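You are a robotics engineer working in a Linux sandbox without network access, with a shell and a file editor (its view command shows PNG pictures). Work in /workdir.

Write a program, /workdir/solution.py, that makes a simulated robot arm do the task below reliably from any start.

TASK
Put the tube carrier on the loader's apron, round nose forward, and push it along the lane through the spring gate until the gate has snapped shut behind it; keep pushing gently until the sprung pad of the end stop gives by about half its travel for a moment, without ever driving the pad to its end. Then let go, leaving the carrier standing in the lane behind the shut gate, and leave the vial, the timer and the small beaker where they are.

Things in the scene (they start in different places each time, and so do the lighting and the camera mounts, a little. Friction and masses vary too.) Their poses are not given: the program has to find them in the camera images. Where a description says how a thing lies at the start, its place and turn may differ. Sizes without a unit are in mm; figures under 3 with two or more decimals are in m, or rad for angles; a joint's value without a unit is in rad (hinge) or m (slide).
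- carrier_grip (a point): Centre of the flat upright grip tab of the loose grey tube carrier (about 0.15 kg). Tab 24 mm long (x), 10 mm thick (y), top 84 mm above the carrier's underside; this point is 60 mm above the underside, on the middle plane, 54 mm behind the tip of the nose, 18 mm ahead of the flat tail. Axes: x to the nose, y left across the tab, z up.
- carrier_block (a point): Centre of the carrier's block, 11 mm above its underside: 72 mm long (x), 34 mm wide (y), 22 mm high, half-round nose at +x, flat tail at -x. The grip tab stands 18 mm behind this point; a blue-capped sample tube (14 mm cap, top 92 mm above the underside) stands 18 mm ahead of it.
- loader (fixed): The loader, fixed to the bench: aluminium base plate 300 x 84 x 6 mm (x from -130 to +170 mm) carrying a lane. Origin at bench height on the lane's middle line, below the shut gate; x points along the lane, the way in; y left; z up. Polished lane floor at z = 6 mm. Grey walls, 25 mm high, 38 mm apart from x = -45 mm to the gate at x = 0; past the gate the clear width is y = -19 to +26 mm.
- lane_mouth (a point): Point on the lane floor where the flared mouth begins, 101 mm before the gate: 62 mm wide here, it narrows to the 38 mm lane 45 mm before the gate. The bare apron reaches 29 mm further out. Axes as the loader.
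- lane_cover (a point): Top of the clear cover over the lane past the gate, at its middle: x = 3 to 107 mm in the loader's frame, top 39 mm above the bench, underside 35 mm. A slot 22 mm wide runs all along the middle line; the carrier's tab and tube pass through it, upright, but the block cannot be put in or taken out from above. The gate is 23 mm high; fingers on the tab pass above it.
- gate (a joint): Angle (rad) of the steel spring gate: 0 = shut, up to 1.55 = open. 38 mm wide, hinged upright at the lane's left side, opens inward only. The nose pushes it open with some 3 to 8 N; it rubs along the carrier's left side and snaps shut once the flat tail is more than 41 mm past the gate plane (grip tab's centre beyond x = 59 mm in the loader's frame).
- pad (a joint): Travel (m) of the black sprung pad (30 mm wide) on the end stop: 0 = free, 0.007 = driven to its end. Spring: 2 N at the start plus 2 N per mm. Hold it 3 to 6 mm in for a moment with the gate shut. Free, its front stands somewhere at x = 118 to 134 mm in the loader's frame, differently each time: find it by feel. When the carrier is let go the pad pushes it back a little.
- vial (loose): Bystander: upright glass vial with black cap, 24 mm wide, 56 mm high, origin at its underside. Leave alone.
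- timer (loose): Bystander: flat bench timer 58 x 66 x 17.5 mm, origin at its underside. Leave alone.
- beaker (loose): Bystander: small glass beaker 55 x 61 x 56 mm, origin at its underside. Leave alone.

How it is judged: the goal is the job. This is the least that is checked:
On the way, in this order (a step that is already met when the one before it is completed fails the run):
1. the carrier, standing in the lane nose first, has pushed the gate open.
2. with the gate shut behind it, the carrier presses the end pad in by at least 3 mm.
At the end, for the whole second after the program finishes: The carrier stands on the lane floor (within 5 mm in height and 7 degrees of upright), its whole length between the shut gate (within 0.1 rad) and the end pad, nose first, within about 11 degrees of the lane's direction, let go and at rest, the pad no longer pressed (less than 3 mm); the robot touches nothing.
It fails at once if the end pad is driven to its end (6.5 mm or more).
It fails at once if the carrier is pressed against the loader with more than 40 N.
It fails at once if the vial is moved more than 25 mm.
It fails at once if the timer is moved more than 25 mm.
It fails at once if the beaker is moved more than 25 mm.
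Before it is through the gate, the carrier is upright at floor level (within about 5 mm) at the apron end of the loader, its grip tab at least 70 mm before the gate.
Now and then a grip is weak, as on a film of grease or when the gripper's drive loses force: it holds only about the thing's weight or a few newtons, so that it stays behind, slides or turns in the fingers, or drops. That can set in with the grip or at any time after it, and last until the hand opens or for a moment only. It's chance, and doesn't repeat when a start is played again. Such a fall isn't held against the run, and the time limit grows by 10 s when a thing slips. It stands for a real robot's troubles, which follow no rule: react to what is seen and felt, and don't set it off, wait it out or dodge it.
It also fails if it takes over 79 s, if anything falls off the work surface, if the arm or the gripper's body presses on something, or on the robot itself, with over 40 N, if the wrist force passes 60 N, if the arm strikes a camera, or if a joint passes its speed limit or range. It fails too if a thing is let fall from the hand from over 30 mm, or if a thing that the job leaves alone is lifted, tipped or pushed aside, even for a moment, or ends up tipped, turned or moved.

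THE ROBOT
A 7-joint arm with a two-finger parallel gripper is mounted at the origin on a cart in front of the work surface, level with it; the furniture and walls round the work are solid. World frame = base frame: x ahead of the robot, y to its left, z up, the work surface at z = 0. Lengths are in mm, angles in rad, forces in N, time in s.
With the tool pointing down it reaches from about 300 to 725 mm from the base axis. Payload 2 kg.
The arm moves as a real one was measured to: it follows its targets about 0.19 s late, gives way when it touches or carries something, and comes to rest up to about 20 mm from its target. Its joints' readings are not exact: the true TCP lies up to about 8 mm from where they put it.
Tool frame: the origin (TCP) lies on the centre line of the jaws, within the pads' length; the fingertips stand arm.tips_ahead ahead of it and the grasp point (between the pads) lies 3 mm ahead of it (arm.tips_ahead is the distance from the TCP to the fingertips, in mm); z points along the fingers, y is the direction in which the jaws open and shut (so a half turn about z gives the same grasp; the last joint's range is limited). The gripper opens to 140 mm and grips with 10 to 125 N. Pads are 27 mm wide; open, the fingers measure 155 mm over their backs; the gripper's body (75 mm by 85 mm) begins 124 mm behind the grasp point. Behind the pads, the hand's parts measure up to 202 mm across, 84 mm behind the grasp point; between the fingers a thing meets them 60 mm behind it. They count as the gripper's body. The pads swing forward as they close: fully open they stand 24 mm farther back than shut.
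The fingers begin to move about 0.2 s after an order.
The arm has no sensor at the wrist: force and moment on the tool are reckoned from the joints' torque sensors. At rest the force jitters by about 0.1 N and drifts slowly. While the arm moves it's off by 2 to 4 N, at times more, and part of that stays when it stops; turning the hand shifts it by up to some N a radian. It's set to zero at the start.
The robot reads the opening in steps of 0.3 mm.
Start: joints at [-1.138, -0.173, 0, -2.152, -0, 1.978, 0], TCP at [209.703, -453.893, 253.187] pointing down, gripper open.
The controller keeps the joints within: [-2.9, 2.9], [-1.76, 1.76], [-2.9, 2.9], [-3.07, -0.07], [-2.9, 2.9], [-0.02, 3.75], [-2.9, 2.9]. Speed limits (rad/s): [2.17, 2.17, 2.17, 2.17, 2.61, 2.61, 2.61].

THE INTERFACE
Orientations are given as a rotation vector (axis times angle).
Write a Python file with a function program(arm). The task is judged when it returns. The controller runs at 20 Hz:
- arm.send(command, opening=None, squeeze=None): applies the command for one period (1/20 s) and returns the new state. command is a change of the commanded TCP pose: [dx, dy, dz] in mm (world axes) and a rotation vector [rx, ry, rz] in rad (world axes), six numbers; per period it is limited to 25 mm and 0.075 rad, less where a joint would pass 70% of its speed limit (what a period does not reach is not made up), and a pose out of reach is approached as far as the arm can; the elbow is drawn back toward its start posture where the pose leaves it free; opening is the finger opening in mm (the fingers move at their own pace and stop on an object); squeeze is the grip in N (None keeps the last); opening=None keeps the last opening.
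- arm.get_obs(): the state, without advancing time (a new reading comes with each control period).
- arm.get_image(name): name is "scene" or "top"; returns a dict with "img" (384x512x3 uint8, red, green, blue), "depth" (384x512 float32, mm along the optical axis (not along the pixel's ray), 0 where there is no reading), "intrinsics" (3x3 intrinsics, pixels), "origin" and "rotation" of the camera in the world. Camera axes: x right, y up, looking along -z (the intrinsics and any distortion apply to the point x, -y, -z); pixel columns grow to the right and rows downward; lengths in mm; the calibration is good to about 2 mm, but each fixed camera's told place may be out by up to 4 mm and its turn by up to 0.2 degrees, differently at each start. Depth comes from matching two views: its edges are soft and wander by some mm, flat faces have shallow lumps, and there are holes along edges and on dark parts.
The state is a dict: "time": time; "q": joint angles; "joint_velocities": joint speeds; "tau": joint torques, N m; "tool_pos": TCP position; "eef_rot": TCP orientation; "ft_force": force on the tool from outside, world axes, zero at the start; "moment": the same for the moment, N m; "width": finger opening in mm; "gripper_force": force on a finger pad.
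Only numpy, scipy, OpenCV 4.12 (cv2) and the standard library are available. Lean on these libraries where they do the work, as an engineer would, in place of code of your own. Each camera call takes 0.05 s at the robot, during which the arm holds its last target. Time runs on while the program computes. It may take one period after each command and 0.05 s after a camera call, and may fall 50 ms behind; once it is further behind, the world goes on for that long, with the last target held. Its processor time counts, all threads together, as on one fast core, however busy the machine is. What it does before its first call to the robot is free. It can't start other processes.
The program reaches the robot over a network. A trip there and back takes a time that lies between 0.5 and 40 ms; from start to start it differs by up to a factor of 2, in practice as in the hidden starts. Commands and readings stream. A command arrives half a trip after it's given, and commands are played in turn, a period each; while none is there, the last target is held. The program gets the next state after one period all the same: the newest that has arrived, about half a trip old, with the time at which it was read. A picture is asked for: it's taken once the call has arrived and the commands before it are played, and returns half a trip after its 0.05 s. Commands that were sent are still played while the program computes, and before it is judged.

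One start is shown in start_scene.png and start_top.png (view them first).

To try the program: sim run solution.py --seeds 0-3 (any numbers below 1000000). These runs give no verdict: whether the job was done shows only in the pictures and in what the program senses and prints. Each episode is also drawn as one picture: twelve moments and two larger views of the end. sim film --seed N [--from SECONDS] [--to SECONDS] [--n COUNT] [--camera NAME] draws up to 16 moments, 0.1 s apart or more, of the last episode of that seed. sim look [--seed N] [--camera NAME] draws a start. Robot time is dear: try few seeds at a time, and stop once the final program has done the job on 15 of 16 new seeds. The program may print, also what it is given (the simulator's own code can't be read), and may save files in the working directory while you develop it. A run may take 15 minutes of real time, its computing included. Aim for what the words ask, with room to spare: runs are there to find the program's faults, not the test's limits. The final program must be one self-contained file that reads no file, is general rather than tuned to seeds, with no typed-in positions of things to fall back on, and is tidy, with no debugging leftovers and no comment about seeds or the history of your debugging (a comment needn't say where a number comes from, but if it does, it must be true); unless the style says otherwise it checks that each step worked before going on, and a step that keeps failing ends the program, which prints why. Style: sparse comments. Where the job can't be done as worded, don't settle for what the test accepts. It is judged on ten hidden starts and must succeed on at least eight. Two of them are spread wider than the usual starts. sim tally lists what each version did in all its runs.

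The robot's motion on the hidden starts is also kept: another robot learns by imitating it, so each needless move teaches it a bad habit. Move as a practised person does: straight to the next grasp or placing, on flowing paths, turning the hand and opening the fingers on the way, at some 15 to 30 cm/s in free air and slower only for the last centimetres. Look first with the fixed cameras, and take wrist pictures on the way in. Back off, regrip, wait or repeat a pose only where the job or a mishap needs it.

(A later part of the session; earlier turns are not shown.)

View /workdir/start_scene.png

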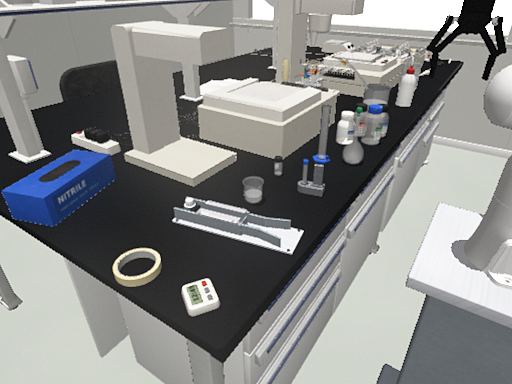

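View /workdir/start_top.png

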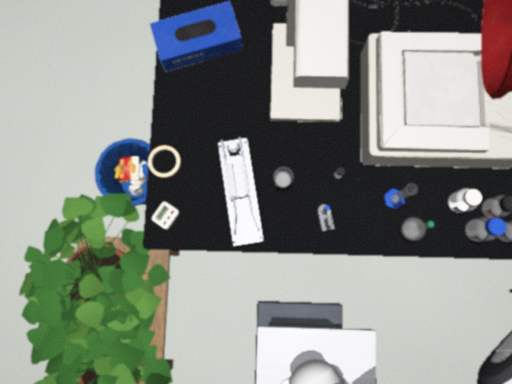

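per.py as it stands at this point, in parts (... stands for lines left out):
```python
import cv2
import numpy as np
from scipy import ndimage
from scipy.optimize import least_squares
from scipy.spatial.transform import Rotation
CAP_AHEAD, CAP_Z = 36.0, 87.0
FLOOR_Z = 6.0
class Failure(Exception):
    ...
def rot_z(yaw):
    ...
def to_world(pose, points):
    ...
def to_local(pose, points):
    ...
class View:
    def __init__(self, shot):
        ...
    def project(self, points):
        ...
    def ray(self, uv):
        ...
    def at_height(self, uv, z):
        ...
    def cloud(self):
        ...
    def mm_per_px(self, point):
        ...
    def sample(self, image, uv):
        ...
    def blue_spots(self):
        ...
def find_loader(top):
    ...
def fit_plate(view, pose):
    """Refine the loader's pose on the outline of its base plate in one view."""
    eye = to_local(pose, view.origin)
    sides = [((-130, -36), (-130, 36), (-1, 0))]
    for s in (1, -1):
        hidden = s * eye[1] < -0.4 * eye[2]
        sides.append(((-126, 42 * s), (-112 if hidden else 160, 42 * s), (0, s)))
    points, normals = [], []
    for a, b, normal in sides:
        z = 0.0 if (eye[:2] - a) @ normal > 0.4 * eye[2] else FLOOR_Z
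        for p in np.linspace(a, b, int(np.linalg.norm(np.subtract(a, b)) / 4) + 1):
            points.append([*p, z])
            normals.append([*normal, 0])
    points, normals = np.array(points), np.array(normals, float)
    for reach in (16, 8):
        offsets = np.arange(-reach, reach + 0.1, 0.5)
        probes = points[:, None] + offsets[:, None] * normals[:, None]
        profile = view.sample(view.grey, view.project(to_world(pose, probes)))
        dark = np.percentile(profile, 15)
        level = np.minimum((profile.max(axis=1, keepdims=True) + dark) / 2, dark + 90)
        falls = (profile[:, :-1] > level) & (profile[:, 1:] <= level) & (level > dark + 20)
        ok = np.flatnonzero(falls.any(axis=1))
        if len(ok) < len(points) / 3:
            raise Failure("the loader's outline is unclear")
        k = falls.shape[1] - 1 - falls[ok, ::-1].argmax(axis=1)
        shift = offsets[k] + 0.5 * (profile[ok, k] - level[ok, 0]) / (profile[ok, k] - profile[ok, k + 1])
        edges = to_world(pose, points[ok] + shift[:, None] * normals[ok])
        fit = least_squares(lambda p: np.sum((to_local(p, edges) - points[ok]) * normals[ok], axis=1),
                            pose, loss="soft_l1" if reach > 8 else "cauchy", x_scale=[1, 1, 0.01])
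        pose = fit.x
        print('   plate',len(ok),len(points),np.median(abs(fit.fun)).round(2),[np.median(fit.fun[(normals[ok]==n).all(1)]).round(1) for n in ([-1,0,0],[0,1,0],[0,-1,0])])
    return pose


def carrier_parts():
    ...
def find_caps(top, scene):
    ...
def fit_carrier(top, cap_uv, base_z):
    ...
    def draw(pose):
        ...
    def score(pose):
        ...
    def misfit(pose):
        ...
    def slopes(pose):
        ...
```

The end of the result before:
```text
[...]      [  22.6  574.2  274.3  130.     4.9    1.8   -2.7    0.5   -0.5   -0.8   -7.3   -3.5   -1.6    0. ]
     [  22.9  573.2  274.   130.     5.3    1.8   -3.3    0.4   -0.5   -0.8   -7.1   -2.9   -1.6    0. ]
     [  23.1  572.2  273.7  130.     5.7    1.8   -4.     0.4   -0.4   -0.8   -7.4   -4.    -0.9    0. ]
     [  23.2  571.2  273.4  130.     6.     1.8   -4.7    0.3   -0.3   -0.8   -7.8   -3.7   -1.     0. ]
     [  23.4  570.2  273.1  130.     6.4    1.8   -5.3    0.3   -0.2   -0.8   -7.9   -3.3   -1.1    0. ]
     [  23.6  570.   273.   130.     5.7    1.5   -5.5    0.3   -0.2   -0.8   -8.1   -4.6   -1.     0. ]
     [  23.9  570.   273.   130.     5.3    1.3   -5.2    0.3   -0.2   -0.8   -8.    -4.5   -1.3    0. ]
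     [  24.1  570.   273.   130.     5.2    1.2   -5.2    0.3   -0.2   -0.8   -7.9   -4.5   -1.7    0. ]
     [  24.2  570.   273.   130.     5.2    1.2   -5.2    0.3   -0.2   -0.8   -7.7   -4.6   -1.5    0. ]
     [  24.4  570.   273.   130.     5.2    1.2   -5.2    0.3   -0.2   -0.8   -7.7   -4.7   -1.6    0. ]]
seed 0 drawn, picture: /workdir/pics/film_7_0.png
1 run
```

```bash
cd /workdir; python3 - <<'E'
s=open('per.py').read()
s=s.replace('''        fit = least_squares(lambda p: np.sum((to_local(p, edges) - points[ok]) * normals[ok], axis=1),
                            pose, loss="soft_l1" if reach > 8 else "cauchy", x_scale=[1, 1, 0.01])
        pose = fit.x
''','''
        def misfit(p):  # p[3]: how far blur moves every edge outward
            return np.sum((to_local(p, edges) - points[ok]) * normals[ok], axis=1) - p[3]

        pose = least_squares(misfit, [*pose, 0], loss="soft_l1", f_scale=0.5, x_scale=[1, 1, 0.01, 1]).x[:3]
''')
s='\n'.join(l for l in s.split('\n') if 'print(' not in l)
open('per.py','w').write(s)
E
cat per.py > e1.py; cat >> e1.py <<'E'

import pickle,time
from collections import deque
from scipy.interpolate import BSpline
DT=.05
def down(y):return Rotation.from_euler('z',y)*Rotation.from_rotvec([np.pi,0,0])
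class Hand:
    def __init__(s,arm):
        s.arm=arm;s.o=arm.get_obs();s.cp=s.o['tool_pos'].copy();s.cR=Rotation.from_rotvec(s.o['eef_rot'])
        s.ref=np.r_[s.cp,s.cR.as_euler('xyz')[2]];s.b=np.zeros(6);s.h=deque([s.ref]*5,5);s.L=[];s.tag=0;s.I=[]
    def step(s,ref,gain=.1,**k):
        s.ref=np.array(ref,float);s.h.append(s.ref);due=s.h[0]
        e=np.r_[due[:3]-s.o['tool_pos'],(down(due[3])*Rotation.from_rotvec(s.o['eef_rot']).inv()).as_rotvec()]
        sp=np.linalg.norm(s.h[-1][:3]-due[:3])/.2
        s.b+=gain*e/(1+(sp/80)**2)
        p=s.ref[:3]+s.b[:3];R=Rotation.from_rotvec(s.b[3:])*down(s.ref[3])
        s.o=s.arm.send(np.r_[p-s.cp,(R*s.cR.inv()).as_rotvec()],**k);s.cp,s.cR=p,R
        s.L.append(dict(s.o,cp=p,ref=s.ref,tag=s.tag,cR=R.as_rotvec()))
    def snap(s,n='scene'):
        s.I.append((s.tag,s.o,s.arm.get_image(n)))
    def move(s,pts,T,**k):
        pts=np.array([s.ref]+list(pts));n=len(pts);d=min(3,n-1)
        c=BSpline(np.r_[[0]*d,np.linspace(0,1,n-d+1),[1]*d],pts,d)(np.linspace(0,1,200))
        l=np.r_[0,np.cumsum(np.linalg.norm(np.diff(c[:,:3],axis=0),axis=1))];l/=l[-1]
        for u in np.linspace(0,1,int(T*20))[1:]:
            s.step([np.interp(u**3*(10-15*u+6*u*u),l,x) for x in c.T],**k)
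def program(arm):
    raw={n:[arm.get_image(n)] for n in('top','scene')};top,sc=View(raw['top'][0]),View(raw['scene'][0])
    lt=fit_plate(top,find_loader(top));ls=fit_plate(sc,lt);lo=(lt+ls)/2
    c,_=max((fit_carrier(top,a,0) for a,b in find_caps(top,sc)),key=lambda r:r[1]);c[:2]+=(lo-lt)[:2]
    h=Hand(arm);Z=68
    P=lambda x,y,z:np.r_[to_world(lo,[x,y,z]),lo[2]]
    try:
        h.move([[c[0],c[1],260,c[2]],[c[0],c[1],170,c[2]],[c[0],c[1],Z,c[2]]],3.3,opening=42,squeeze=80)
        h.tag=1
        for i in range(6):h.step(h.ref)
        h.snap()
        for i in range(12):h.step(h.ref,opening=0)
        h.snap();h.tag=2
        h.move([[c[0],c[1],Z+80,c[2]],[c[0]-50,c[1]+50,Z+80,c[2]],P(-125,-60,Z+60),P(-125,0,Z+55),P(-125,0,Z+20)],2.5)
        for i in range(4):h.step(h.ref)
        h.snap();h.snap('top')
        h.tag=3
        for i in range(30):h.step(P(-125+i*.3,0,Z+20-i*.6),gain=.1 if i<12 else 0)
        h.snap()
        f0=np.mean([l['ft_force'] for l in h.L[-20:]],0)
        h.tag=4;x=-116;i=0
        while x<120:
            xm=to_local(lo,h.o['tool_pos'])[0]
            x+=2 if xm<40 else .5
            h.step(P(x,0,Z+3),gain=0);i+=1
            if i%15==0 and xm<50:h.snap()
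            if i==10:f0=np.mean([l['ft_force'] for l in h.L[-5:]],0)
            f=-(np.mean([l['ft_force'] for l in h.L[-3:]],0)-f0)@rot_z(lo[2])[:,0]
            if f>25 or (xm>62 and f>10.5):break
        h.tag=5
        for i in range(15):h.step(h.ref,gain=0)
        h.snap();h.tag=6
        for i in range(40):x-=.5;h.step(P(x,0,Z+3),gain=0)
        h.snap();h.tag=7
        for i in range(10):h.step(h.ref,gain=0,opening=35)
        h.move([h.ref+[0,0,90,0]],1,gain=0)
        for i in range(5):h.step(h.ref,gain=0)
        h.snap();h.snap('top')
    finally:
        pickle.dump(dict(raw,L=h.L,I=h.I,lt=lt,ls=ls,lo=lo,c=c),open('/workdir/data/e%d.pkl'%int(time.time()*1000),'wb'))
E
sim run e1.py --seeds 0
cat > lg.py <<'E'
from per import *
import pickle,glob,sys
D=pickle.load(open(sorted(glob.glob('data/e*.pkl'))[int(sys.argv[1])],'rb'));lo=D['lo'];R=rot_z(lo[2])
np.set_printoptions(precision=1,suppress=True,linewidth=200,threshold=100000)
for i,l in enumerate(D['L']):
    if l['tag']in(0,2) and i%4 or i%2:continue
    tilt=np.degrees((Rotation.from_matrix(R).inv()*Rotation.from_rotvec(l['eef_rot'])*Rotation.from_rotvec([np.pi,0,0])).as_rotvec())
    print(l['tag'],'%.2f'%l['time'],to_local(lo,l['tool_pos']),(l['ref'][:3]-l['tool_pos'])@R,(l['cp']-l['tool_pos'])@R,l['ft_force']@R,tilt,'%.1f %.0f'%(l['width'],l['gripper_force']))
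T=[]
for tag,o,im in D['I']:
    V=View(im);uv=V.project(o['tool_pos']);Rt=Rotation.from_rotvec(o['eef_rot']).as_matrix();cap=o['tool_pos']+Rt@[36,0,-19]
    sp=min(V.blue_spots(),key=lambda s:np.linalg.norm(s[0]-V.project(cap)))
    print(tag,to_local(lo,cap),to_local(D['ls'],V.at_height(sp[0],93 if tag>2 else cap[2])),sp[1]*V.mm_per_px(cap)**2)
    T.append(cv2.resize(cv2.getRectSubPix((255*(V.rgb[...,::-1]/255)**.7).astype(np.uint8),(120,120),tuple(map(float,uv))),None,fx=3,fy=3,interpolation=cv2.INTER_NEAREST))
T+=[T[0]*0]*(-len(T)%5);cv2.imwrite('a.png',np.vstack([np.hstack(T[i:i+5]) for i in range(0,len(T),5)]))
E
python3 lg.py -1; sim look --seed 10 --camera top
```

View /workdir/a.png

```text
seed 0: ran (25.4 s, 0.19 s of it while the program computed)
  peaks (forces smoothed over 0.04 s; joint_speed as a share of its limit): {'wrist_N': 13.87, 'joint_speed': 0.3}
seed 0 drawn, picture: /workdir/pics/film_8_0.png
1 run
0 0.35 [-406.1 -692.5  251.6] [0. 0. 0.] [0. 0. 0.] [-0.  -0.1  0. ] [  0.1   0.2 -74.1] 140.0 0
0 0.55 [-406.1 -692.5  251.6] [1.7 2.  0.1] [1.7 2.  0.1] [-0.1 -0.4 -0.4] [  0.1   0.2 -74.1] 130.2 0
0 0.75 [-405.5 -691.3  250.5] [8.5 9.9 1.4] [ 8.8 10.1  1.5] [ 0.1  0.1 -0.7] [  0.2   0.3 -74. ] 80.2 0
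0 0.95 [-397.8 -684.3  248.6] [16.4 21.9  3.5] [17.1 22.7  4. ] [-0.7 -1.2 -0.4] [  0.3   0.6 -72.9] 42.0 0
0 1.15 [-380.6 -666.4  248.8] [24.2 34.3  3.4] [25.2 35.7  4.1] [-1.1 -0.7 -1.7] [  0.    0.8 -70.5] 42.0 0
0 1.35 [-352.8 -636.2  250.1] [30.2 45.2  1.7] [31.4 47.   2.5] [-2.7 -1.2 -0.4] [ -0.2   0.7 -67.4] 42.0 0
0 1.55 [-315.3 -594.1  250.5] [34.  53.2 -0.4] [35.3 55.5  0.5] [-2.9  0.3 -1.3] [ -0.3   0.5 -63.4] 42.0 0
0 1.75 [-271.7 -541.8  249.3] [36.8 57.4 -2.9] [38.1 60.  -2. ] [-1.9  1.4 -3.1] [ -0.5   0.3 -58.6] 42.0 0
0 1.95 [-225.9 -481.7  245.9] [39.9 56.7 -6.5] [41.2 59.5 -5.7] [-2.1  2.3 -1.7] [ -0.6   0.3 -53.2] 42.0 0
0 2.15 [-182.4 -418.6  240.4] [ 44.5  52.1 -13.1] [ 45.9  55.  -12.3] [-3.9  2.2 -1.5] [ -0.8   0.6 -47.7] 42.0 0
0 2.35 [-141.7 -360.5  228.5] [ 47.5  47.  -21. ] [ 49.1  50.1 -20.2] [-4.1 -0.7 -3.2] [ -1.6  -0.1 -42.3] 42.0 0
0 2.55 [-101.8 -306.7  208.2] [ 41.4  34.4 -32.3] [ 43.4  37.6 -31.7] [-4.2  0.9 -0.2] [ -1.1  -0.5 -37.7] 42.0 0
0 2.75 [ -69.7 -268.2  177.1] [ 26.2  16.5 -42.6] [ 28.8  19.8 -42.3] [-5.6  0.8 -0.1] [ -0.8  -0.6 -34.1] 42.0 0
0 2.95 [ -52.3 -249.6  135.2] [ 12.7   2.6 -35.6] [ 16.    6.  -35.9] [-4.1  1.5  0.6] [ -0.5  -0.1 -32.3] 42.0 0
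0 3.15 [ -44.8 -244.1   99.2] [  5.6  -2.5 -20.8] [  9.7   0.8 -22. ] [-5.5 -0.9 -2.5] [ -0.1   0.5 -31.8] 42.0 0
0 3.35 [ -41.5 -244.5   77.2] [ 2.3 -2.  -7.7] [  7.5   0.7 -10. ] [-6.5  0.1 -0.6] [  0.2   0.7 -31.8] 42.0 0
0 3.55 [ -39.6 -244.8   68. ] [ 0.5 -1.7  0. ] [ 6.2  0.3 -2.6] [-7.8  2.4 -0.6] [  0.2   0.6 -31.8] 42.0 0
1 3.65 [ -39.  -244.9   66.9] [-0.2 -1.6  1.1] [ 5.5  0.  -1.4] [-7.5  1.5 -1.3] [  0.2   0.5 -31.9] 42.0 0
1 3.75 [ -38.2 -244.9   66.8] [-1.  -1.6  1.2] [ 4.7 -0.3 -1. ] [-7.5  1.8 -1.9] [  0.1   0.4 -31.9] 42.0 0
1 3.85 [ -37.7 -245.1   66.7] [-1.5 -1.4  1.3] [ 3.9 -0.4 -0.7] [-7.6  0.9 -1. ] [  0.1   0.3 -31.9] 42.0 0
1 4.00 [ -37.3 -245.6   66.4] [-1.9 -0.9  1.6] [ 3.3 -0.1 -0.1] [-7.9  1.6 -1. ] [  0.    0.2 -31.9] 42.0 0
1 4.10 [ -37.3 -246.    66.2] [-1.9 -0.6  1.8] [2.9 0.  0.4] [-7.6  1.8 -1.1] [ -0.    0.1 -31.9] 42.0 0
1 4.20 [ -37.3 -246.5   66. ] [-1.8 -0.1  2. ] [2.5 0.5 1. ] [-7.2  2.2 -1. ] [ -0.1   0.1 -31.9] 19.5 0
1 4.30 [ -36.7 -246.8   66.6] [-2.4  0.3  1.4] [1.6 0.8 0.8] [-6.   1.3 -2.8] [ -0.1  -0.  -31.9] 8.0 79
1 4.40 [ -37.3 -247.1   66.1] [-1.9  0.5  1.9] [1.6 1.1 1.6] [-7.5  1.7 -0.5] [ -0.2   0.  -31.9] 8.0 80
1 4.50 [ -37.2 -247.    66.1] [-2.   0.5  1.9] [1.2 1.2 2. ] [-7.1  1.4 -1. ] [ -0.3  -0.  -31.9] 8.0 80
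2 4.66 [ -37.2 -246.9   66.1] [-2.   0.4  2.1] [0.8 1.2 2.5] [-7.4  1.5 -1.4] [ -0.4  -0.  -31.8] 8.0 80
2 4.86 [ -37.3 -247.4   66.2] [-2.   0.9  6.9] [0.1 1.9 8.1] [-7.2  1.1 -3.2] [ -0.5  -0.1 -31.8] 8.0 79
2 5.06 [ -37.2 -249.2   67.9] [-2.6  3.4 20.9] [-1.   4.8 23.2] [-6.6  0.4 -4.9] [ -0.5  -0.2 -32.1] 8.0 79
2 5.26 [ -35.2 -248.8   80.8] [-8.1  8.1 36. ] [-7.   9.8 39.5] [-6.3 -1.1 -3.1] [ -0.3  -0.9 -32.7] 8.0 79
2 5.46 [ -40.5 -242.9  108.7] [-18.   25.9  34.7] [-17.2  28.   39.2] [-5.6 -1.2 -3.3] [ -0.5  -0.9 -32.7] 8.0 79
2 5.66 [ -50.8 -218.2  139.6] [-30.8  43.9   4.3] [-30.3  46.2   9.5] [-4.8 -1.9 -1.5] [ -0.4  -1.1 -31. ] 8.0 79
2 5.86 [ -73.2 -171.7  145. ] [-27.8  45.3  -6.9] [-27.9  48.1  -1.6] [-4.5 -0.  -2. ] [ -0.4  -1.  -25.4] 8.0 79
2 6.06 [-100.9 -121.4  137.4] [-14.1  42.7  -5.8] [-14.5  45.7  -0.6] [-7.1  0.4 -3.7] [ -0.8  -0.1 -16.5] 8.0 79
2 6.26 [-119.4  -76.1  132.1] [-3.  39.2 -6.4] [-3.5 42.6 -1.2] [-8.  -1.2 -4.7] [-1.1  0.3 -8. ] 8.0 79
2 6.46 [-129.6  -38.   129.6] [  4.8  29.5 -16.8] [  4.6  33.5 -11.9] [-9.2 -0.6 -1.5] [-1.  -0.3 -2.6] 8.0 79
2 6.66 [-134.6  -11.9  117.5] [  9.6  11.3 -21.6] [ 10.4  16.5 -17.6] [-8.4  0.3 -1.9] [-0.4 -0.5 -0. ] 8.0 79
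2 6.86 [-135.2   -1.8   98.7] [ 10.2   1.8 -10. ] [13.7  8.2 -8.4] [-9.6  0.1 -3.8] [ 0.1 -0.   0.4] 8.0 79
2 7.06 [-132.7   -1.3   86.9] [7.7 1.3 1.1] [14.9  8.1  1.6] [-10.3  -1.5  -3.4] [0.1 0.3 0.3] 8.0 79
3 7.37 [-126.3   -0.1   86.4] [1.3 0.1 1.6] [10.9  7.5  3.1] [-8.7 -1.8 -3.2] [0.2 0.1 0.1] 8.0 79
3 7.47 [-125.5    0.5   87.1] [ 1.1 -0.5 -0.3] [10.9  6.9  1.5] [-8.1 -2.8 -4. ] [0.2 0.  0.1] 8.0 79
3 7.57 [-125.     0.6   87.3] [ 1.2 -0.6 -1.7] [11.1  6.7  0.2] [-7.7 -2.1 -3.3] [ 0.2 -0.   0.1] 8.0 79
3 7.67 [-124.8    0.3   87. ] [ 1.6 -0.3 -2.6] [11.5  6.8 -0.7] [-7.1 -1.6 -3.8] [ 0.1 -0.   0.1] 8.0 79
3 7.77 [-124.4    0.1   86.1] [ 1.8 -0.1 -2.9] [11.9  7.  -1.2] [-6.7 -1.3 -4. ] [0. 0. 0.] 8.0 79
3 7.87 [-123.8   -0.1   84.8] [ 1.8  0.1 -2.8] [12.1  7.2 -1.3] [-6.6 -1.4 -3.1] [0. 0. 0.] 8.0 79
3 7.97 [-123.1   -0.2   83.4] [ 1.7  0.2 -2.6] [12.1  7.3 -1.2] [-7.2 -1.8 -3.2] [0. 0. 0.] 8.0 79
3 8.07 [-122.4   -0.2   81.9] [ 1.6  0.2 -2.3] [12.   7.3 -0.9] [-6.8 -1.4 -2.7] [0.  0.1 0. ] 8.0 79
3 8.17 [-121.8   -0.1   80.5] [ 1.6  0.1 -2.1] [11.9  7.2 -0.7] [-6.9 -1.3 -2.7] [ 0.   0.1 -0. ] 8.0 79
3 8.27 [-121.1   -0.1   79.2] [ 1.5  0.1 -2. ] [11.9  7.2 -0.6] [-8.  -1.6 -2.1] [ 0.   0.1 -0. ] 8.0 79
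3 8.37 [-120.5   -0.    78. ] [ 1.5  0.  -2. ] [11.9  7.1 -0.6] [-8.1 -2.3 -1.5] [ 0.   0.1 -0. ] 8.0 79
3 8.47 [-119.9    0.    76.9] [ 1.5 -0.  -2.1] [11.9  7.1 -0.7] [-8.4 -2.1 -1.4] [ 0.   0.1 -0. ] 8.0 79
3 8.57 [-119.3    0.1   75.8] [ 1.5 -0.1 -2.2] [11.9  7.  -0.8] [-8.2 -1.5 -1.3] [ 0.   0.1 -0. ] 8.0 79
3 8.67 [-118.7    0.1   74.6] [ 1.5 -0.1 -2.2] [11.9  7.  -0.8] [-9.  -1.8 -1.8] [ 0.   0.1 -0. ] 8.0 79
3 8.77 [-118.2    0.1   73.4] [ 1.6 -0.1 -2.2] [12.   7.  -0.8] [-8.3 -1.9 -2.2] [ 0.   0.1 -0. ] 8.0 79
4 8.92 [-117.1    0.3   72.2] [ 3.1 -0.3 -1.2] [13.5  6.8  0.2] [-8.5 -1.8 -1.5] [ 0.1  0.1 -0. ] 8.0 79
4 9.02 [-116.2    0.6   72.2] [ 6.2 -0.6 -1.2] [16.5  6.5  0.2] [-10.   -2.2  -1.9] [0.1 0.  0. ] 8.0 79
4 9.12 [-114.     0.6   72.2] [ 8.  -0.6 -1.2] [18.3  6.5  0.2] [-10.4  -2.8  -2.1] [ 0.1 -0.  -0. ] 8.0 79
4 9.22 [-110.3    0.5   72.2] [ 8.3 -0.5 -1.2] [18.7  6.6  0.2] [-10.   -2.5  -1.3] [ 0.1 -0.1 -0.2] 8.0 79
4 9.32 [-105.9    0.6   72.3] [ 7.9 -0.6 -1.3] [18.3  6.5  0.1] [-9.3 -1.6 -0.2] [ 0.2 -0.2 -0.3] 8.0 79
4 9.42 [-101.3    0.8   72.3] [ 7.3 -0.8 -1.3] [17.7  6.3  0.1] [-9.4 -2.4 -2.2] [ 0.2 -0.3 -0.4] 8.0 79
4 9.52 [-96.7   1.2  72.4] [ 6.7 -1.2 -1.4] [17.1  5.9  0. ] [-8.7 -2.8 -2.7] [ 0.3 -0.5 -0.6] 8.0 79
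4 9.62 [-92.3   1.7  72.4] [ 6.3 -1.7 -1.4] [16.7  5.4 -0. ] [-9.6 -3.  -1.6] [ 0.4 -0.6 -0.7] 8.0 79
4 9.78 [-85.6   2.4  72.5] [ 3.6 -2.4 -1.5] [14.   4.7 -0.1] [-10.1  -4.3  -0.8] [ 0.4 -0.8 -0.9] 8.0 79
4 9.88 [-82.3   2.8  72.6] [ 4.3 -2.8 -1.6] [14.7  4.3 -0.2] [-9.4 -3.6 -0.1] [ 0.5 -0.9 -0.9] 8.0 79
4 9.97 [-78.7   2.6  72.6] [ 4.7 -2.6 -1.6] [15.1  4.5 -0.2] [-10.4  -4.8   0.8] [ 0.5 -1.  -1. ] 8.0 79
4 10.07 [-74.7   2.6  72.6] [ 4.7 -2.6 -1.6] [15.1  4.5 -0.2] [-10.5  -2.8   0.2] [ 0.5 -1.1 -1.2] 8.0 79
4 10.18 [-70.3   2.6  72.7] [ 4.3 -2.6 -1.7] [14.7  4.5 -0.3] [-8.7 -2.9  0.3] [ 0.6 -1.2 -1.3] 8.0 79
4 10.28 [-66.    2.4  72.7] [ 4.  -2.4 -1.7] [14.4  4.7 -0.3] [-9.2 -4.4 -0.3] [ 0.6 -1.3 -1.3] 8.0 79
4 10.38 [-62.    2.3  72.8] [ 4.  -2.3 -1.8] [14.4  4.8 -0.4] [-9.6 -2.9  0.6] [ 0.6 -1.3 -1.3] 8.0 79
4 10.53 [-56.1   2.2  72.8] [ 2.1 -2.2 -1.8] [12.5  5.  -0.4] [-10.1  -1.9  -0.3] [ 0.6 -1.3 -1.3] 8.0 79
4 10.62 [-53.    2.   72.8] [ 3.  -2.  -1.8] [13.4  5.1 -0.4] [-11.   -1.9   1.5] [ 0.6 -1.3 -1.3] 8.0 80
4 10.72 [-52.6   2.2  72.7] [ 6.6 -2.2 -1.7] [16.9  4.9 -0.3] [-11.6  -2.5   1.9] [ 0.5 -0.9 -1.3] 8.0 80
4 10.82 [-51.8   2.2  72.6] [ 9.8 -2.2 -1.6] [20.2  4.9 -0.2] [-13.   -2.2   2.7] [ 0.3 -0.7 -1.2] 8.0 80
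4 10.93 [-50.3   2.2  72.5] [12.3 -2.2 -1.5] [22.7  4.9 -0.1] [-13.6  -1.5   1.7] [ 0.2 -0.5 -1.2] 8.0 80
4 11.03 [-47.9   2.2  72.5] [13.9 -2.2 -1.5] [24.3  4.9 -0.1] [-13.8  -1.8   1.4] [ 0.2 -0.3 -1.1] 8.0 80
4 11.12 [-45.8   2.2  72.6] [15.8 -2.2 -1.6] [26.2  4.9 -0.2] [-15.8  -2.4   1.3] [ 0.1 -0.1 -1.1] 8.0 80
4 11.22 [-43.7   2.1  72.8] [17.7 -2.1 -1.8] [28.1  5.  -0.4] [-16.9  -2.5   1.2] [ 0.  0. -1.] 8.0 80
4 11.38 [-40.4   1.1  73. ] [18.4 -1.1 -2. ] [28.8  6.  -0.6] [-18.3  -3.1   1.7] [-0.1  0.3 -1.1] 8.0 80
4 11.47 [-37.8  -0.1  73.1] [19.8  0.1 -2.1] [30.2  7.2 -0.7] [-17.1  -3.4   0.4] [-0.2  0.4 -1.1] 8.0 80
4 11.57 [-34.3  -1.2  73.2] [20.3  1.2 -2.2] [30.7  8.3 -0.8] [-16.1  -2.    0.9] [-0.2  0.4 -1.2] 8.0 80
4 11.68 [-31.   -1.1  73.2] [21.   1.1 -2.2] [31.4  8.2 -0.8] [-16.7  -3.2   1.8] [-0.2  0.4 -1.2] 8.0 80
4 11.78 [-27.2  -1.1  73.2] [21.2  1.1 -2.2] [31.6  8.2 -0.8] [-15.4  -3.4   2. ] [-0.2  0.4 -1.2] 8.0 80
4 11.88 [-22.5  -1.1  73.2] [20.5  1.1 -2.2] [30.9  8.2 -0.8] [-13.8  -3.7   0.8] [-0.2  0.4 -1.2] 8.0 80
4 11.97 [-16.9  -1.1  73. ] [18.9  1.1 -2. ] [29.3  8.3 -0.6] [-12.7  -3.9   0.1] [-0.2  0.2 -1.2] 8.0 80
4 12.13 [-6.8 -1.2 72.6] [12.8  1.2 -1.6] [23.2  8.3 -0.2] [-11.4  -3.7   1.4] [-0.  -0.2 -1.3] 8.0 80
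4 12.23 [-1.4 -1.2 72.7] [11.4  1.2 -1.7] [21.8  8.3 -0.3] [-11.6  -3.3   0.6] [ 0.  -0.4 -1.3] 8.0 80
4 12.33 [ 3.4 -1.2 72.8] [10.6  1.2 -1.8] [21.   8.3 -0.4] [-11.9  -2.    1. ] [ 0.  -0.5 -1.3] 8.0 80
4 12.43 [ 8.5 -1.2 72.8] [ 9.5  1.2 -1.8] [19.9  8.3 -0.4] [-11.4  -2.7   0. ] [ 0.1 -0.7 -1.3] 8.0 80
4 12.53 [13.1 -1.3 72.9] [ 8.9  1.3 -1.9] [19.3  8.4 -0.5] [-9.9 -2.9  0.2] [ 0.1 -0.8 -1.3] 8.0 80
4 12.63 [17.3 -1.3 72.9] [ 8.7  1.3 -1.9] [19.1  8.4 -0.5] [-10.6  -3.    0.4] [ 0.  -0.8 -1.3] 8.0 80
4 12.73 [21.3 -1.4 72.9] [ 8.7  1.4 -1.9] [19.1  8.5 -0.5] [-10.6  -3.    0.5] [ 0.  -0.8 -1.2] 8.0 80
4 12.83 [25.1 -1.4 72.9] [ 8.9  1.4 -1.9] [19.3  8.5 -0.5] [-9.1 -3.4  0.7] [-0.  -0.8 -1.2] 8.0 80
4 12.98 [30.7 -1.5 73. ] [ 7.3  1.5 -2. ] [17.7  8.6 -0.6] [-9.9 -5.1  1.1] [-0.1 -0.8 -1.1] 8.0 80
4 13.08 [34.  -1.5 73. ] [ 8.   1.5 -2. ] [18.4  8.6 -0.6] [-9.2 -4.3  1.9] [-0.1 -0.8 -1.1] 8.0 80
4 13.18 [37.6 -1.6 73.1] [ 8.4  1.6 -2.1] [18.8  8.7 -0.7] [-10.4  -4.2   1.3] [-0.1 -0.9 -1. ] 8.0 80
4 13.28 [41.4 -1.6 73.1] [ 8.6  1.6 -2.1] [19.   8.7 -0.7] [-11.5  -6.3  -0. ] [-0.2 -0.9 -1. ] 8.0 80
4 13.38 [45.4 -1.6 73.1] [ 5.6  1.6 -2.1] [16.   8.7 -0.7] [-12.3  -4.8   0.6] [-0.2 -0.9 -1. ] 8.0 80
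4 13.48 [48.7 -1.7 73.1] [ 3.3  1.7 -2.1] [13.7  8.8 -0.7] [-13.5  -3.4   1.1] [-0.2 -0.9 -0.9] 8.0 80
4 13.58 [50.9 -1.6 73.2] [ 2.1  1.6 -2.2] [12.5  8.7 -0.8] [-12.5  -3.9   1.2] [-0.3 -0.9 -0.9] 8.0 80
4 13.68 [52.3 -1.6 73.2] [ 1.7  1.6 -2.2] [12.1  8.7 -0.8] [-12.5  -4.7   0.8] [-0.3 -0.9 -0.9] 8.0 80
4 13.78 [53.3 -1.7 73.1] [ 1.7  1.7 -2.1] [12.1  8.8 -0.8] [-11.4  -4.4   0.4] [-0.3 -0.9 -0.9] 8.0 80
4 13.88 [54.3 -1.7 73.2] [ 1.7  1.7 -2.2] [12.1  8.8 -0.8] [-11.6  -3.6   1.1] [-0.3 -0.9 -0.9] 8.0 80
4 13.98 [55.3 -1.7 73.2] [ 1.7  1.7 -2.2] [12.1  8.8 -0.8] [-12.6  -3.5   1.4] [-0.3 -0.9 -0.8] 8.0 80
4 14.08 [56.2 -1.7 73.2] [ 1.8  1.7 -2.2] [12.2  8.8 -0.8] [-12.3  -3.3   1.1] [-0.3 -0.9 -0.8] 8.0 80
4 14.18 [57.3 -1.7 73.2] [ 1.7  1.7 -2.2] [12.1  8.8 -0.8] [-12.1  -3.6   1.4] [-0.3 -0.9 -0.8] 8.0 80
4 14.28 [58.3 -1.7 73.2] [ 1.7  1.7 -2.2] [12.1  8.8 -0.8] [-12.5  -3.4   1.2] [-0.4 -0.9 -0.8] 8.0 80
4 14.38 [60.  -1.2 73.2] [ 1.   1.2 -2.2] [11.4  8.3 -0.8] [-11.3  -1.6   0. ] [-0.3 -1.  -0.8] 8.0 79
4 14.48 [62.6 -0.3 73.2] [-0.6  0.3 -2.2] [ 9.8  7.4 -0.8] [-10.4  -2.7   0.5] [-0.3 -1.1 -0.8] 8.0 79
4 14.58 [64.7  0.5 73.3] [-1.7 -0.5 -2.3] [ 8.7  6.6 -0.9] [-10.7  -2.7  -0.5] [-0.2 -1.2 -0.8] 8.0 79
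4 14.68 [66.3  1.1 73.3] [-2.3 -1.1 -2.3] [ 8.1  6.  -0.9] [-10.2  -2.2  -1.5] [-0.2 -1.3 -0.8] 8.0 79
4 14.78 [67.6  1.5 73.4] [-2.6 -1.5 -2.4] [ 7.8  5.6 -1. ] [-9.9 -2.2 -1.2] [-0.2 -1.4 -0.8] 8.0 79
4 14.88 [68.8  2.  73.4] [-2.8 -2.  -2.4] [ 7.6  5.1 -1. ] [-9.5 -3.  -0.9] [-0.2 -1.5 -0.8] 8.0 79
4 14.98 [69.9  2.4 73.4] [-2.9 -2.4 -2.4] [ 7.5  4.7 -1. ] [-10.   -2.4  -1. ] [-0.1 -1.5 -0.8] 8.0 79
4 15.08 [71.1  2.8 73.4] [-3.1 -2.8 -2.4] [ 7.3  4.3 -1. ] [-10.2  -2.6  -0.3] [-0.1 -1.6 -0.8] 8.0 79
4 15.18 [72.1  3.1 73.5] [-3.1 -3.1 -2.5] [ 7.3  4.  -1.1] [-10.8  -2.7   0.1] [-0.1 -1.6 -0.8] 8.0 79
4 15.28 [73.   3.4 73.4] [-3.  -3.4 -2.4] [ 7.4  3.7 -1. ] [-10.4  -3.2   0.2] [-0.1 -1.6 -0.8] 8.0 79
4 15.38 [73.9  3.8 73.5] [-2.9 -3.8 -2.5] [ 7.5  3.3 -1.1] [-11.   -3.5  -0.3] [-0.1 -1.6 -0.8] 8.0 79
4 15.48 [74.8  4.1 73.5] [-2.8 -4.1 -2.5] [ 7.6  3.  -1.1] [-11.4  -3.1  -0.2] [-0.1 -1.6 -0.8] 8.0 79
4 15.58 [75.7  4.3 73.5] [-2.7 -4.3 -2.5] [ 7.7  2.8 -1.1] [-10.5  -3.7  -0.7] [-0.1 -1.6 -0.8] 8.0 79
4 15.68 [76.7  4.4 73.5] [-2.7 -4.4 -2.5] [ 7.7  2.7 -1.1] [-9.2 -2.9 -0.7] [-0.1 -1.6 -0.8] 8.0 79
4 15.78 [77.7  4.5 73.5] [-2.7 -4.5 -2.5] [ 7.7  2.6 -1.1] [-9.1 -2.5 -1.1] [-0.1 -1.7 -0.8] 8.0 79
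4 15.88 [78.7  4.6 73.5] [-2.7 -4.6 -2.5] [ 7.7  2.5 -1.1] [-9.9 -1.9 -0.7] [-0.1 -1.7 -0.8] 8.0 79
4 15.98 [79.1  4.6 73.5] [-2.1 -4.6 -2.5] [ 8.3  2.5 -1.1] [-10.4  -0.8  -0.8] [-0.2 -1.6 -0.8] 8.0 80
4 16.08 [79.2  4.6 73.4] [-1.2 -4.6 -2.4] [ 9.1  2.5 -1. ] [-10.6  -1.   -0.5] [-0.2 -1.5 -0.8] 8.0 80
4 16.18 [79.4  4.7 73.4] [-0.4 -4.7 -2.4] [10.   2.4 -1. ] [-10.9  -1.3  -0.4] [-0.2 -1.4 -0.8] 8.0 80
4 16.28 [79.6  4.7 73.4] [ 0.4 -4.7 -2.4] [10.8  2.4 -1. ] [-11.5  -0.9  -0. ] [-0.3 -1.3 -0.8] 8.0 80
4 16.38 [79.7  4.7 73.4] [ 1.3 -4.7 -2.4] [11.6  2.4 -1. ] [-12.2  -1.    0.3] [-0.3 -1.2 -0.8] 8.0 80
4 16.48 [79.9  4.7 73.4] [ 2.1 -4.7 -2.4] [12.5  2.4 -1. ] [-12.   -1.    0.3] [-0.3 -1.1 -0.8] 8.0 80
4 16.58 [80.1  4.7 73.3] [ 2.9 -4.7 -2.3] [13.3  2.4 -0.9] [-12.   -0.9   0.2] [-0.4 -1.  -0.7] 8.0 80
4 16.68 [80.4  4.7 73.3] [ 3.6 -4.7 -2.3] [14.   2.4 -0.9] [-12.7  -0.6   0.1] [-0.4 -0.9 -0.7] 8.0 80
4 16.78 [80.6  4.7 73.3] [ 4.4 -4.7 -2.3] [14.8  2.4 -0.9] [-12.9  -0.6  -0.3] [-0.4 -0.8 -0.7] 8.0 80
4 16.88 [80.8  4.6 73.3] [ 5.2 -4.6 -2.3] [15.5  2.5 -0.9] [-12.7  -0.9   0.2] [-0.5 -0.8 -0.7] 8.0 80
4 16.98 [81.1  4.6 73.3] [ 5.9 -4.6 -2.3] [16.3  2.5 -0.9] [-13.   -1.3   0.2] [-0.5 -0.7 -0.7] 8.0 80
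4 17.08 [81.3  4.6 73.3] [ 6.7 -4.6 -2.3] [17.   2.5 -0.9] [-13.3  -0.9   1. ] [-0.5 -0.6 -0.7] 8.0 80
4 17.18 [81.6  4.6 73.3] [ 7.4 -4.6 -2.3] [17.8  2.5 -0.9] [-13.7  -1.    0.8] [-0.6 -0.5 -0.7] 8.0 80
4 17.28 [81.8  4.5 73.3] [ 8.2 -4.5 -2.3] [18.6  2.6 -0.9] [-13.9  -1.3   0.8] [-0.6 -0.4 -0.6] 8.0 80
4 17.38 [82.   4.6 73.3] [ 9.  -4.6 -2.3] [19.3  2.6 -0.9] [-14.3  -1.9   0.8] [-0.6 -0.3 -0.6] 8.0 80
4 17.48 [82.3  4.5 73.4] [ 9.7 -4.5 -2.4] [20.1  2.6 -1. ] [-15.3  -2.6   0.6] [-0.7 -0.2 -0.6] 8.0 80
4 17.58 [82.5  4.5 73.4] [10.5 -4.5 -2.4] [20.9  2.6 -1. ] [-15.8  -2.6   0.1] [-0.7 -0.2 -0.6] 8.0 80
4 17.68 [82.7  4.5 73.5] [11.3 -4.5 -2.5] [21.6  2.6 -1.1] [-16.6  -2.6  -0.2] [-0.7 -0.1 -0.6] 8.0 80
4 17.78 [83.   4.5 73.6] [12.  -4.5 -2.6] [22.4  2.6 -1.2] [-16.9  -1.9   0.4] [-0.8  0.  -0.6] 8.0 80
4 17.88 [83.2  4.5 73.7] [12.8 -4.5 -2.7] [23.2  2.6 -1.3] [-17.1  -1.7   0.1] [-0.8  0.1 -0.6] 8.0 80
4 17.98 [83.5  4.5 73.8] [13.5 -4.5 -2.8] [23.9  2.6 -1.4] [-17.   -2.    0.9] [-0.8  0.2 -0.6] 8.0 80
4 18.08 [83.7  4.5 73.9] [14.3 -4.5 -2.9] [24.7  2.6 -1.5] [-16.7  -1.6   1.5] [-0.8  0.3 -0.6] 8.0 80
4 18.18 [83.9  4.5 74. ] [15.1 -4.5 -3. ] [25.5  2.6 -1.6] [-16.9  -1.6   1.1] [-0.8  0.4 -0.6] 8.0 80
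4 18.28 [84.2  4.5 74.1] [15.8 -4.5 -3.1] [26.2  2.6 -1.7] [-17.2  -2.    1.1] [-0.8  0.5 -0.6] 8.0 80
4 18.38 [84.4  4.5 74.2] [16.6 -4.5 -3.2] [26.9  2.6 -1.8] [-17.5  -2.5   1.6] [-0.8  0.6 -0.6] 8.0 80
4 18.48 [84.7  4.5 74.3] [17.3 -4.5 -3.3] [27.7  2.6 -1.9] [-17.7  -2.8   2.1] [-0.9  0.7 -0.6] 8.0 80
4 18.58 [84.9  4.5 74.4] [18.1 -4.5 -3.4] [28.5  2.6 -2. ] [-17.8  -2.9   2.6] [-0.9  0.8 -0.6] 8.0 80
4 18.68 [85.1  4.5 74.5] [18.9 -4.5 -3.5] [29.3  2.6 -2.1] [-18.6  -2.2   2.6] [-0.9  0.9 -0.6] 8.0 80
4 18.78 [85.4  4.5 74.6] [19.6 -4.5 -3.6] [30.   2.6 -2.2] [-18.8  -2.1   2.4] [-0.9  1.  -0.6] 8.0 80
4 18.88 [85.6  4.5 74.7] [20.4 -4.5 -3.7] [30.8  2.6 -2.3] [-18.7  -2.9   2.5] [-0.9  1.  -0.6] 8.0 80
4 18.98 [85.9  4.5 74.8] [21.1 -4.5 -3.8] [31.5  2.6 -2.4] [-18.8  -3.2   2.5] [-0.9  1.1 -0.6] 8.0 80
4 19.08 [86.1  4.5 74.9] [21.9 -4.5 -3.9] [32.3  2.6 -2.5] [-18.7  -3.4   2.9] [-0.9  1.2 -0.6] 8.0 80
4 19.18 [86.4  4.5 75. ] [22.6 -4.5 -4. ] [33.   2.6 -2.6] [-19.2  -2.8   2.9] [-1.   1.3 -0.6] 8.0 80
4 19.28 [86.5  4.5 75.1] [23.5 -4.5 -4.1] [33.9  2.6 -2.7] [-19.3  -2.5   2.9] [-1.   1.4 -0.6] 8.0 80
4 19.38 [86.6  4.5 75.1] [24.4 -4.5 -4.1] [34.8  2.6 -2.7] [-20.3  -2.6   2.7] [-1.   1.6 -0.6] 8.0 80
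5 19.48 [86.7  4.6 75.2] [24.8 -4.6 -4.2] [35.2  2.5 -2.8] [-20.4  -2.6   3.1] [-1.   1.7 -0.6] 8.0 80
5 19.58 [86.8  4.5 75.2] [24.7 -4.5 -4.2] [35.1  2.6 -2.8] [-20.   -2.3   3.4] [-1.   1.8 -0.6] 8.0 80
5 19.68 [86.8  4.6 75.2] [24.7 -4.6 -4.2] [35.1  2.6 -2.8] [-20.3  -2.1   3.7] [-1.   1.8 -0.6] 8.0 80
5 19.78 [86.8  4.5 75.2] [24.7 -4.5 -4.2] [35.1  2.6 -2.8] [-20.1  -2.1   3.8] [-1.1  1.8 -0.6] 8.0 80
5 19.88 [86.8  4.6 75.2] [24.7 -4.6 -4.2] [35.1  2.5 -2.8] [-20.3  -2.1   3.8] [-1.1  1.8 -0.6] 8.0 80
5 19.98 [86.8  4.5 75.2] [24.7 -4.5 -4.2] [35.1  2.6 -2.8] [-20.4  -2.2   3.8] [-1.1  1.8 -0.6] 8.0 80
5 20.08 [86.8  4.6 75.2] [24.7 -4.6 -4.2] [35.1  2.6 -2.8] [-20.3  -2.1   3.8] [-1.1  1.8 -0.6] 8.0 80
5 20.18 [86.8  4.5 75.2] [24.7 -4.5 -4.2] [35.1  2.6 -2.8] [-20.2  -2.1   3.8] [-1.1  1.8 -0.6] 8.0 80
6 20.34 [86.8  4.5 75.2] [23.7 -4.5 -4.2] [34.1  2.6 -2.8] [-20.2  -2.2   3.8] [-1.1  1.8 -0.6] 8.0 80
6 20.44 [86.8  4.5 75.3] [22.7 -4.5 -4.3] [33.1  2.6 -2.9] [-20.2  -2.1   3.8] [-1.1  1.8 -0.6] 8.0 80
6 20.54 [86.8  4.5 75.2] [21.7 -4.5 -4.2] [32.1  2.6 -2.8] [-20.2  -2.2   3.8] [-1.1  1.8 -0.6] 8.0 80
6 20.64 [86.8  4.6 75.2] [20.7 -4.6 -4.2] [31.1  2.5 -2.8] [-20.2  -2.3   3.8] [-1.1  1.8 -0.6] 8.0 80
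6 20.74 [86.8  4.6 75.2] [19.7 -4.6 -4.2] [30.1  2.6 -2.8] [-20.2  -2.1   3.7] [-1.1  1.8 -0.6] 8.0 80
6 20.84 [86.8  4.5 75.2] [18.7 -4.5 -4.2] [29.1  2.6 -2.8] [-20.1  -2.2   3.8] [-1.1  1.8 -0.6] 8.0 80
6 20.94 [86.8  4.5 75.2] [17.7 -4.5 -4.2] [28.1  2.6 -2.8] [-20.2  -2.2   3.7] [-1.1  1.8 -0.6] 8.0 80
6 21.04 [86.8  4.5 75.2] [16.7 -4.5 -4.2] [27.1  2.6 -2.8] [-20.2  -2.1   4.2] [-1.1  1.8 -0.6] 8.0 80
6 21.14 [86.7  4.5 75.2] [15.8 -4.5 -4.2] [26.2  2.6 -2.8] [-20.1  -2.1   4.7] [-1.1  1.8 -0.6] 8.0 80
6 21.24 [86.7  4.5 75.2] [14.8 -4.5 -4.2] [25.2  2.6 -2.8] [-20.   -2.1   5.1] [-1.1  1.8 -0.6] 8.0 80
6 21.34 [86.7  4.5 75.1] [13.8 -4.5 -4.1] [24.2  2.6 -2.7] [-19.9  -1.9   5.6] [-1.1  1.8 -0.6] 8.0 80
6 21.44 [86.7  4.5 75.1] [12.8 -4.5 -4.1] [23.2  2.6 -2.7] [-19.8  -1.8   6. ] [-1.1  1.8 -0.6] 8.0 80
6 21.54 [86.6  4.5 75.1] [11.9 -4.5 -4.1] [22.3  2.6 -2.7] [-19.8  -1.8   6.3] [-1.1  1.9 -0.6] 8.0 80
6 21.64 [86.5  4.5 75. ] [11.  -4.5 -4. ] [21.4  2.6 -2.6] [-18.9  -1.6   5.6] [-1.1  1.9 -0.6] 8.0 80
6 21.74 [86.5  4.5 75. ] [10.  -4.5 -4. ] [20.4  2.6 -2.6] [-18.1  -1.4   5.2] [-1.1  1.9 -0.6] 8.0 80
6 21.84 [86.4  4.5 75. ] [ 9.1 -4.5 -4. ] [19.5  2.6 -2.6] [-17.2  -1.1   4.9] [-1.1  1.9 -0.6] 8.0 80
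6 21.94 [86.3  4.5 75. ] [ 8.2 -4.5 -4. ] [18.6  2.6 -2.6] [-16.4  -1.    4.6] [-1.1  1.9 -0.6] 8.0 80
6 22.04 [86.3  4.5 75. ] [ 7.2 -4.5 -4. ] [17.6  2.6 -2.6] [-16.1  -0.9   4.5] [-1.1  1.9 -0.6] 8.0 80
6 22.14 [86.2  4.4 74.9] [ 6.3 -4.4 -3.9] [16.7  2.7 -2.5] [-15.7  -1.    4.3] [-1.1  1.8 -0.6] 8.0 80
6 22.24 [86.1  4.4 74.9] [ 5.4 -4.4 -3.9] [15.8  2.7 -2.5] [-15.7  -0.8   4.2] [-1.   1.8 -0.6] 8.0 80
7 22.39 [85.8  4.4 74.8] [ 5.7 -4.4 -3.8] [16.1  2.7 -2.4] [-15.1  -0.5   4. ] [-1.   1.7 -0.6] 8.0 80
7 22.49 [85.7  4.4 74.8] [ 5.8 -4.4 -3.8] [16.2  2.7 -2.4] [-14.9  -0.4   4. ] [-1.   1.6 -0.6] 8.0 80
7 22.59 [90.7  5.2 74.4] [ 0.8 -5.2 -3.4] [11.2  1.9 -2. ] [-9.  -2.3 -1.3] [-0.7  0.7 -0.7] 30.2 0
7 22.69 [94.6  5.1 74.3] [-3.1 -5.1 -3.3] [ 7.3  2.  -1.9] [-8.8 -2.5 -2.5] [-0.5  0.1 -0.8] 34.9 0
7 22.79 [95.8  4.8 74.3] [-4.3 -4.8 -3.3] [ 6.1  2.3 -1.9] [-7.9 -2.  -2.5] [-0.4 -0.1 -0.8] 34.9 0
7 22.89 [96.2  4.8 74.4] [-4.7 -4.8 -2.5] [ 5.7  2.3 -1.1] [-8.1 -1.2 -2. ] [-0.4 -0.2 -0.8] 34.9 0
7 22.99 [96.2  4.9 74.4] [-4.7 -4.9  2.6] [5.6 2.2 4. ] [-8.2 -1.7 -2. ] [-0.4 -0.2 -0.8] 34.9 0
7 23.09 [96.3  4.9 74.4] [-4.8 -4.9 13.2] [ 5.6  2.2 14.6] [-8.3 -2.  -2. ] [-0.4 -0.2 -0.8] 34.9 0
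7 23.19 [97.3  5.2 76. ] [-5.8 -5.2 26.9] [ 4.6  1.9 28.3] [-10.1  -0.4  -3.8] [-0.3 -0.4 -0.8] 34.9 0
7 23.29 [101.    6.5  82.8] [-9.5 -6.5 37.6] [ 0.9  0.6 39. ] [-8.9 -0.2 -3.1] [-0.1 -0.9 -0.8] 34.9 0
7 23.39 [103.7   7.4  96. ] [-12.2  -7.4  41.2] [-1.8 -0.3 42.6] [-9.3 -1.8 -2.7] [ 0.  -1.3 -0.8] 34.9 0
7 23.49 [104.9   7.7 114. ] [-13.4  -7.7  36.4] [-3.  -0.6 37.8] [-8.4 -0.5 -0.7] [ 0.1 -1.5 -0.8] 34.9 0
7 23.59 [105.2   7.7 133. ] [-13.7  -7.7  25.2] [-3.3 -0.6 26.6] [-7.2 -4.4 -1.5] [ 0.1 -1.7 -0.9] 34.9 0
7 23.69 [104.9   7.6 148.6] [-13.4  -7.6  12.3] [-3.  -0.5 13.7] [-11.1  -2.9   2.1] [ 0.2 -1.8 -0.9] 34.9 0
7 23.79 [104.4   7.4 157.8] [-12.9  -7.4   3.2] [-2.5 -0.3  4.6] [-8.7 -2.1 -0.5] [ 0.2 -1.9 -0.9] 34.9 0
7 23.89 [104.    7.2 160.6] [-12.5  -7.2   0.4] [-2.1 -0.1  1.8] [-8.6 -2.4 -2. ] [ 0.2 -1.9 -0.9] 34.9 0
7 23.99 [103.5   7.  160.3] [-12.   -7.    0.7] [-1.6  0.1  2.1] [-8.7 -1.8 -3. ] [ 0.2 -1.8 -0.9] 34.9 0
1 [  -7.  -264.2   85.6] [-112.  -335.    85.6] 666.6455822442027
1 [  -6.6 -266.    85.2] [  -8.1 -259.8   85.2] 104.17646238694209
2 [-93.2  -1.1 104. ] [-93.   -4.3 104. ] 198.72340375202896
picture: /workdir/pics/look_1.png
Traceback (most recent call last):
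  File "/workdir/lg.py", line 12, in <module>
    sp=min(V.blue_spots(),key=lambda s:np.linalg.norm(s[0]-V.project(cap)))
ValueError: min() iterable argument is empty
```

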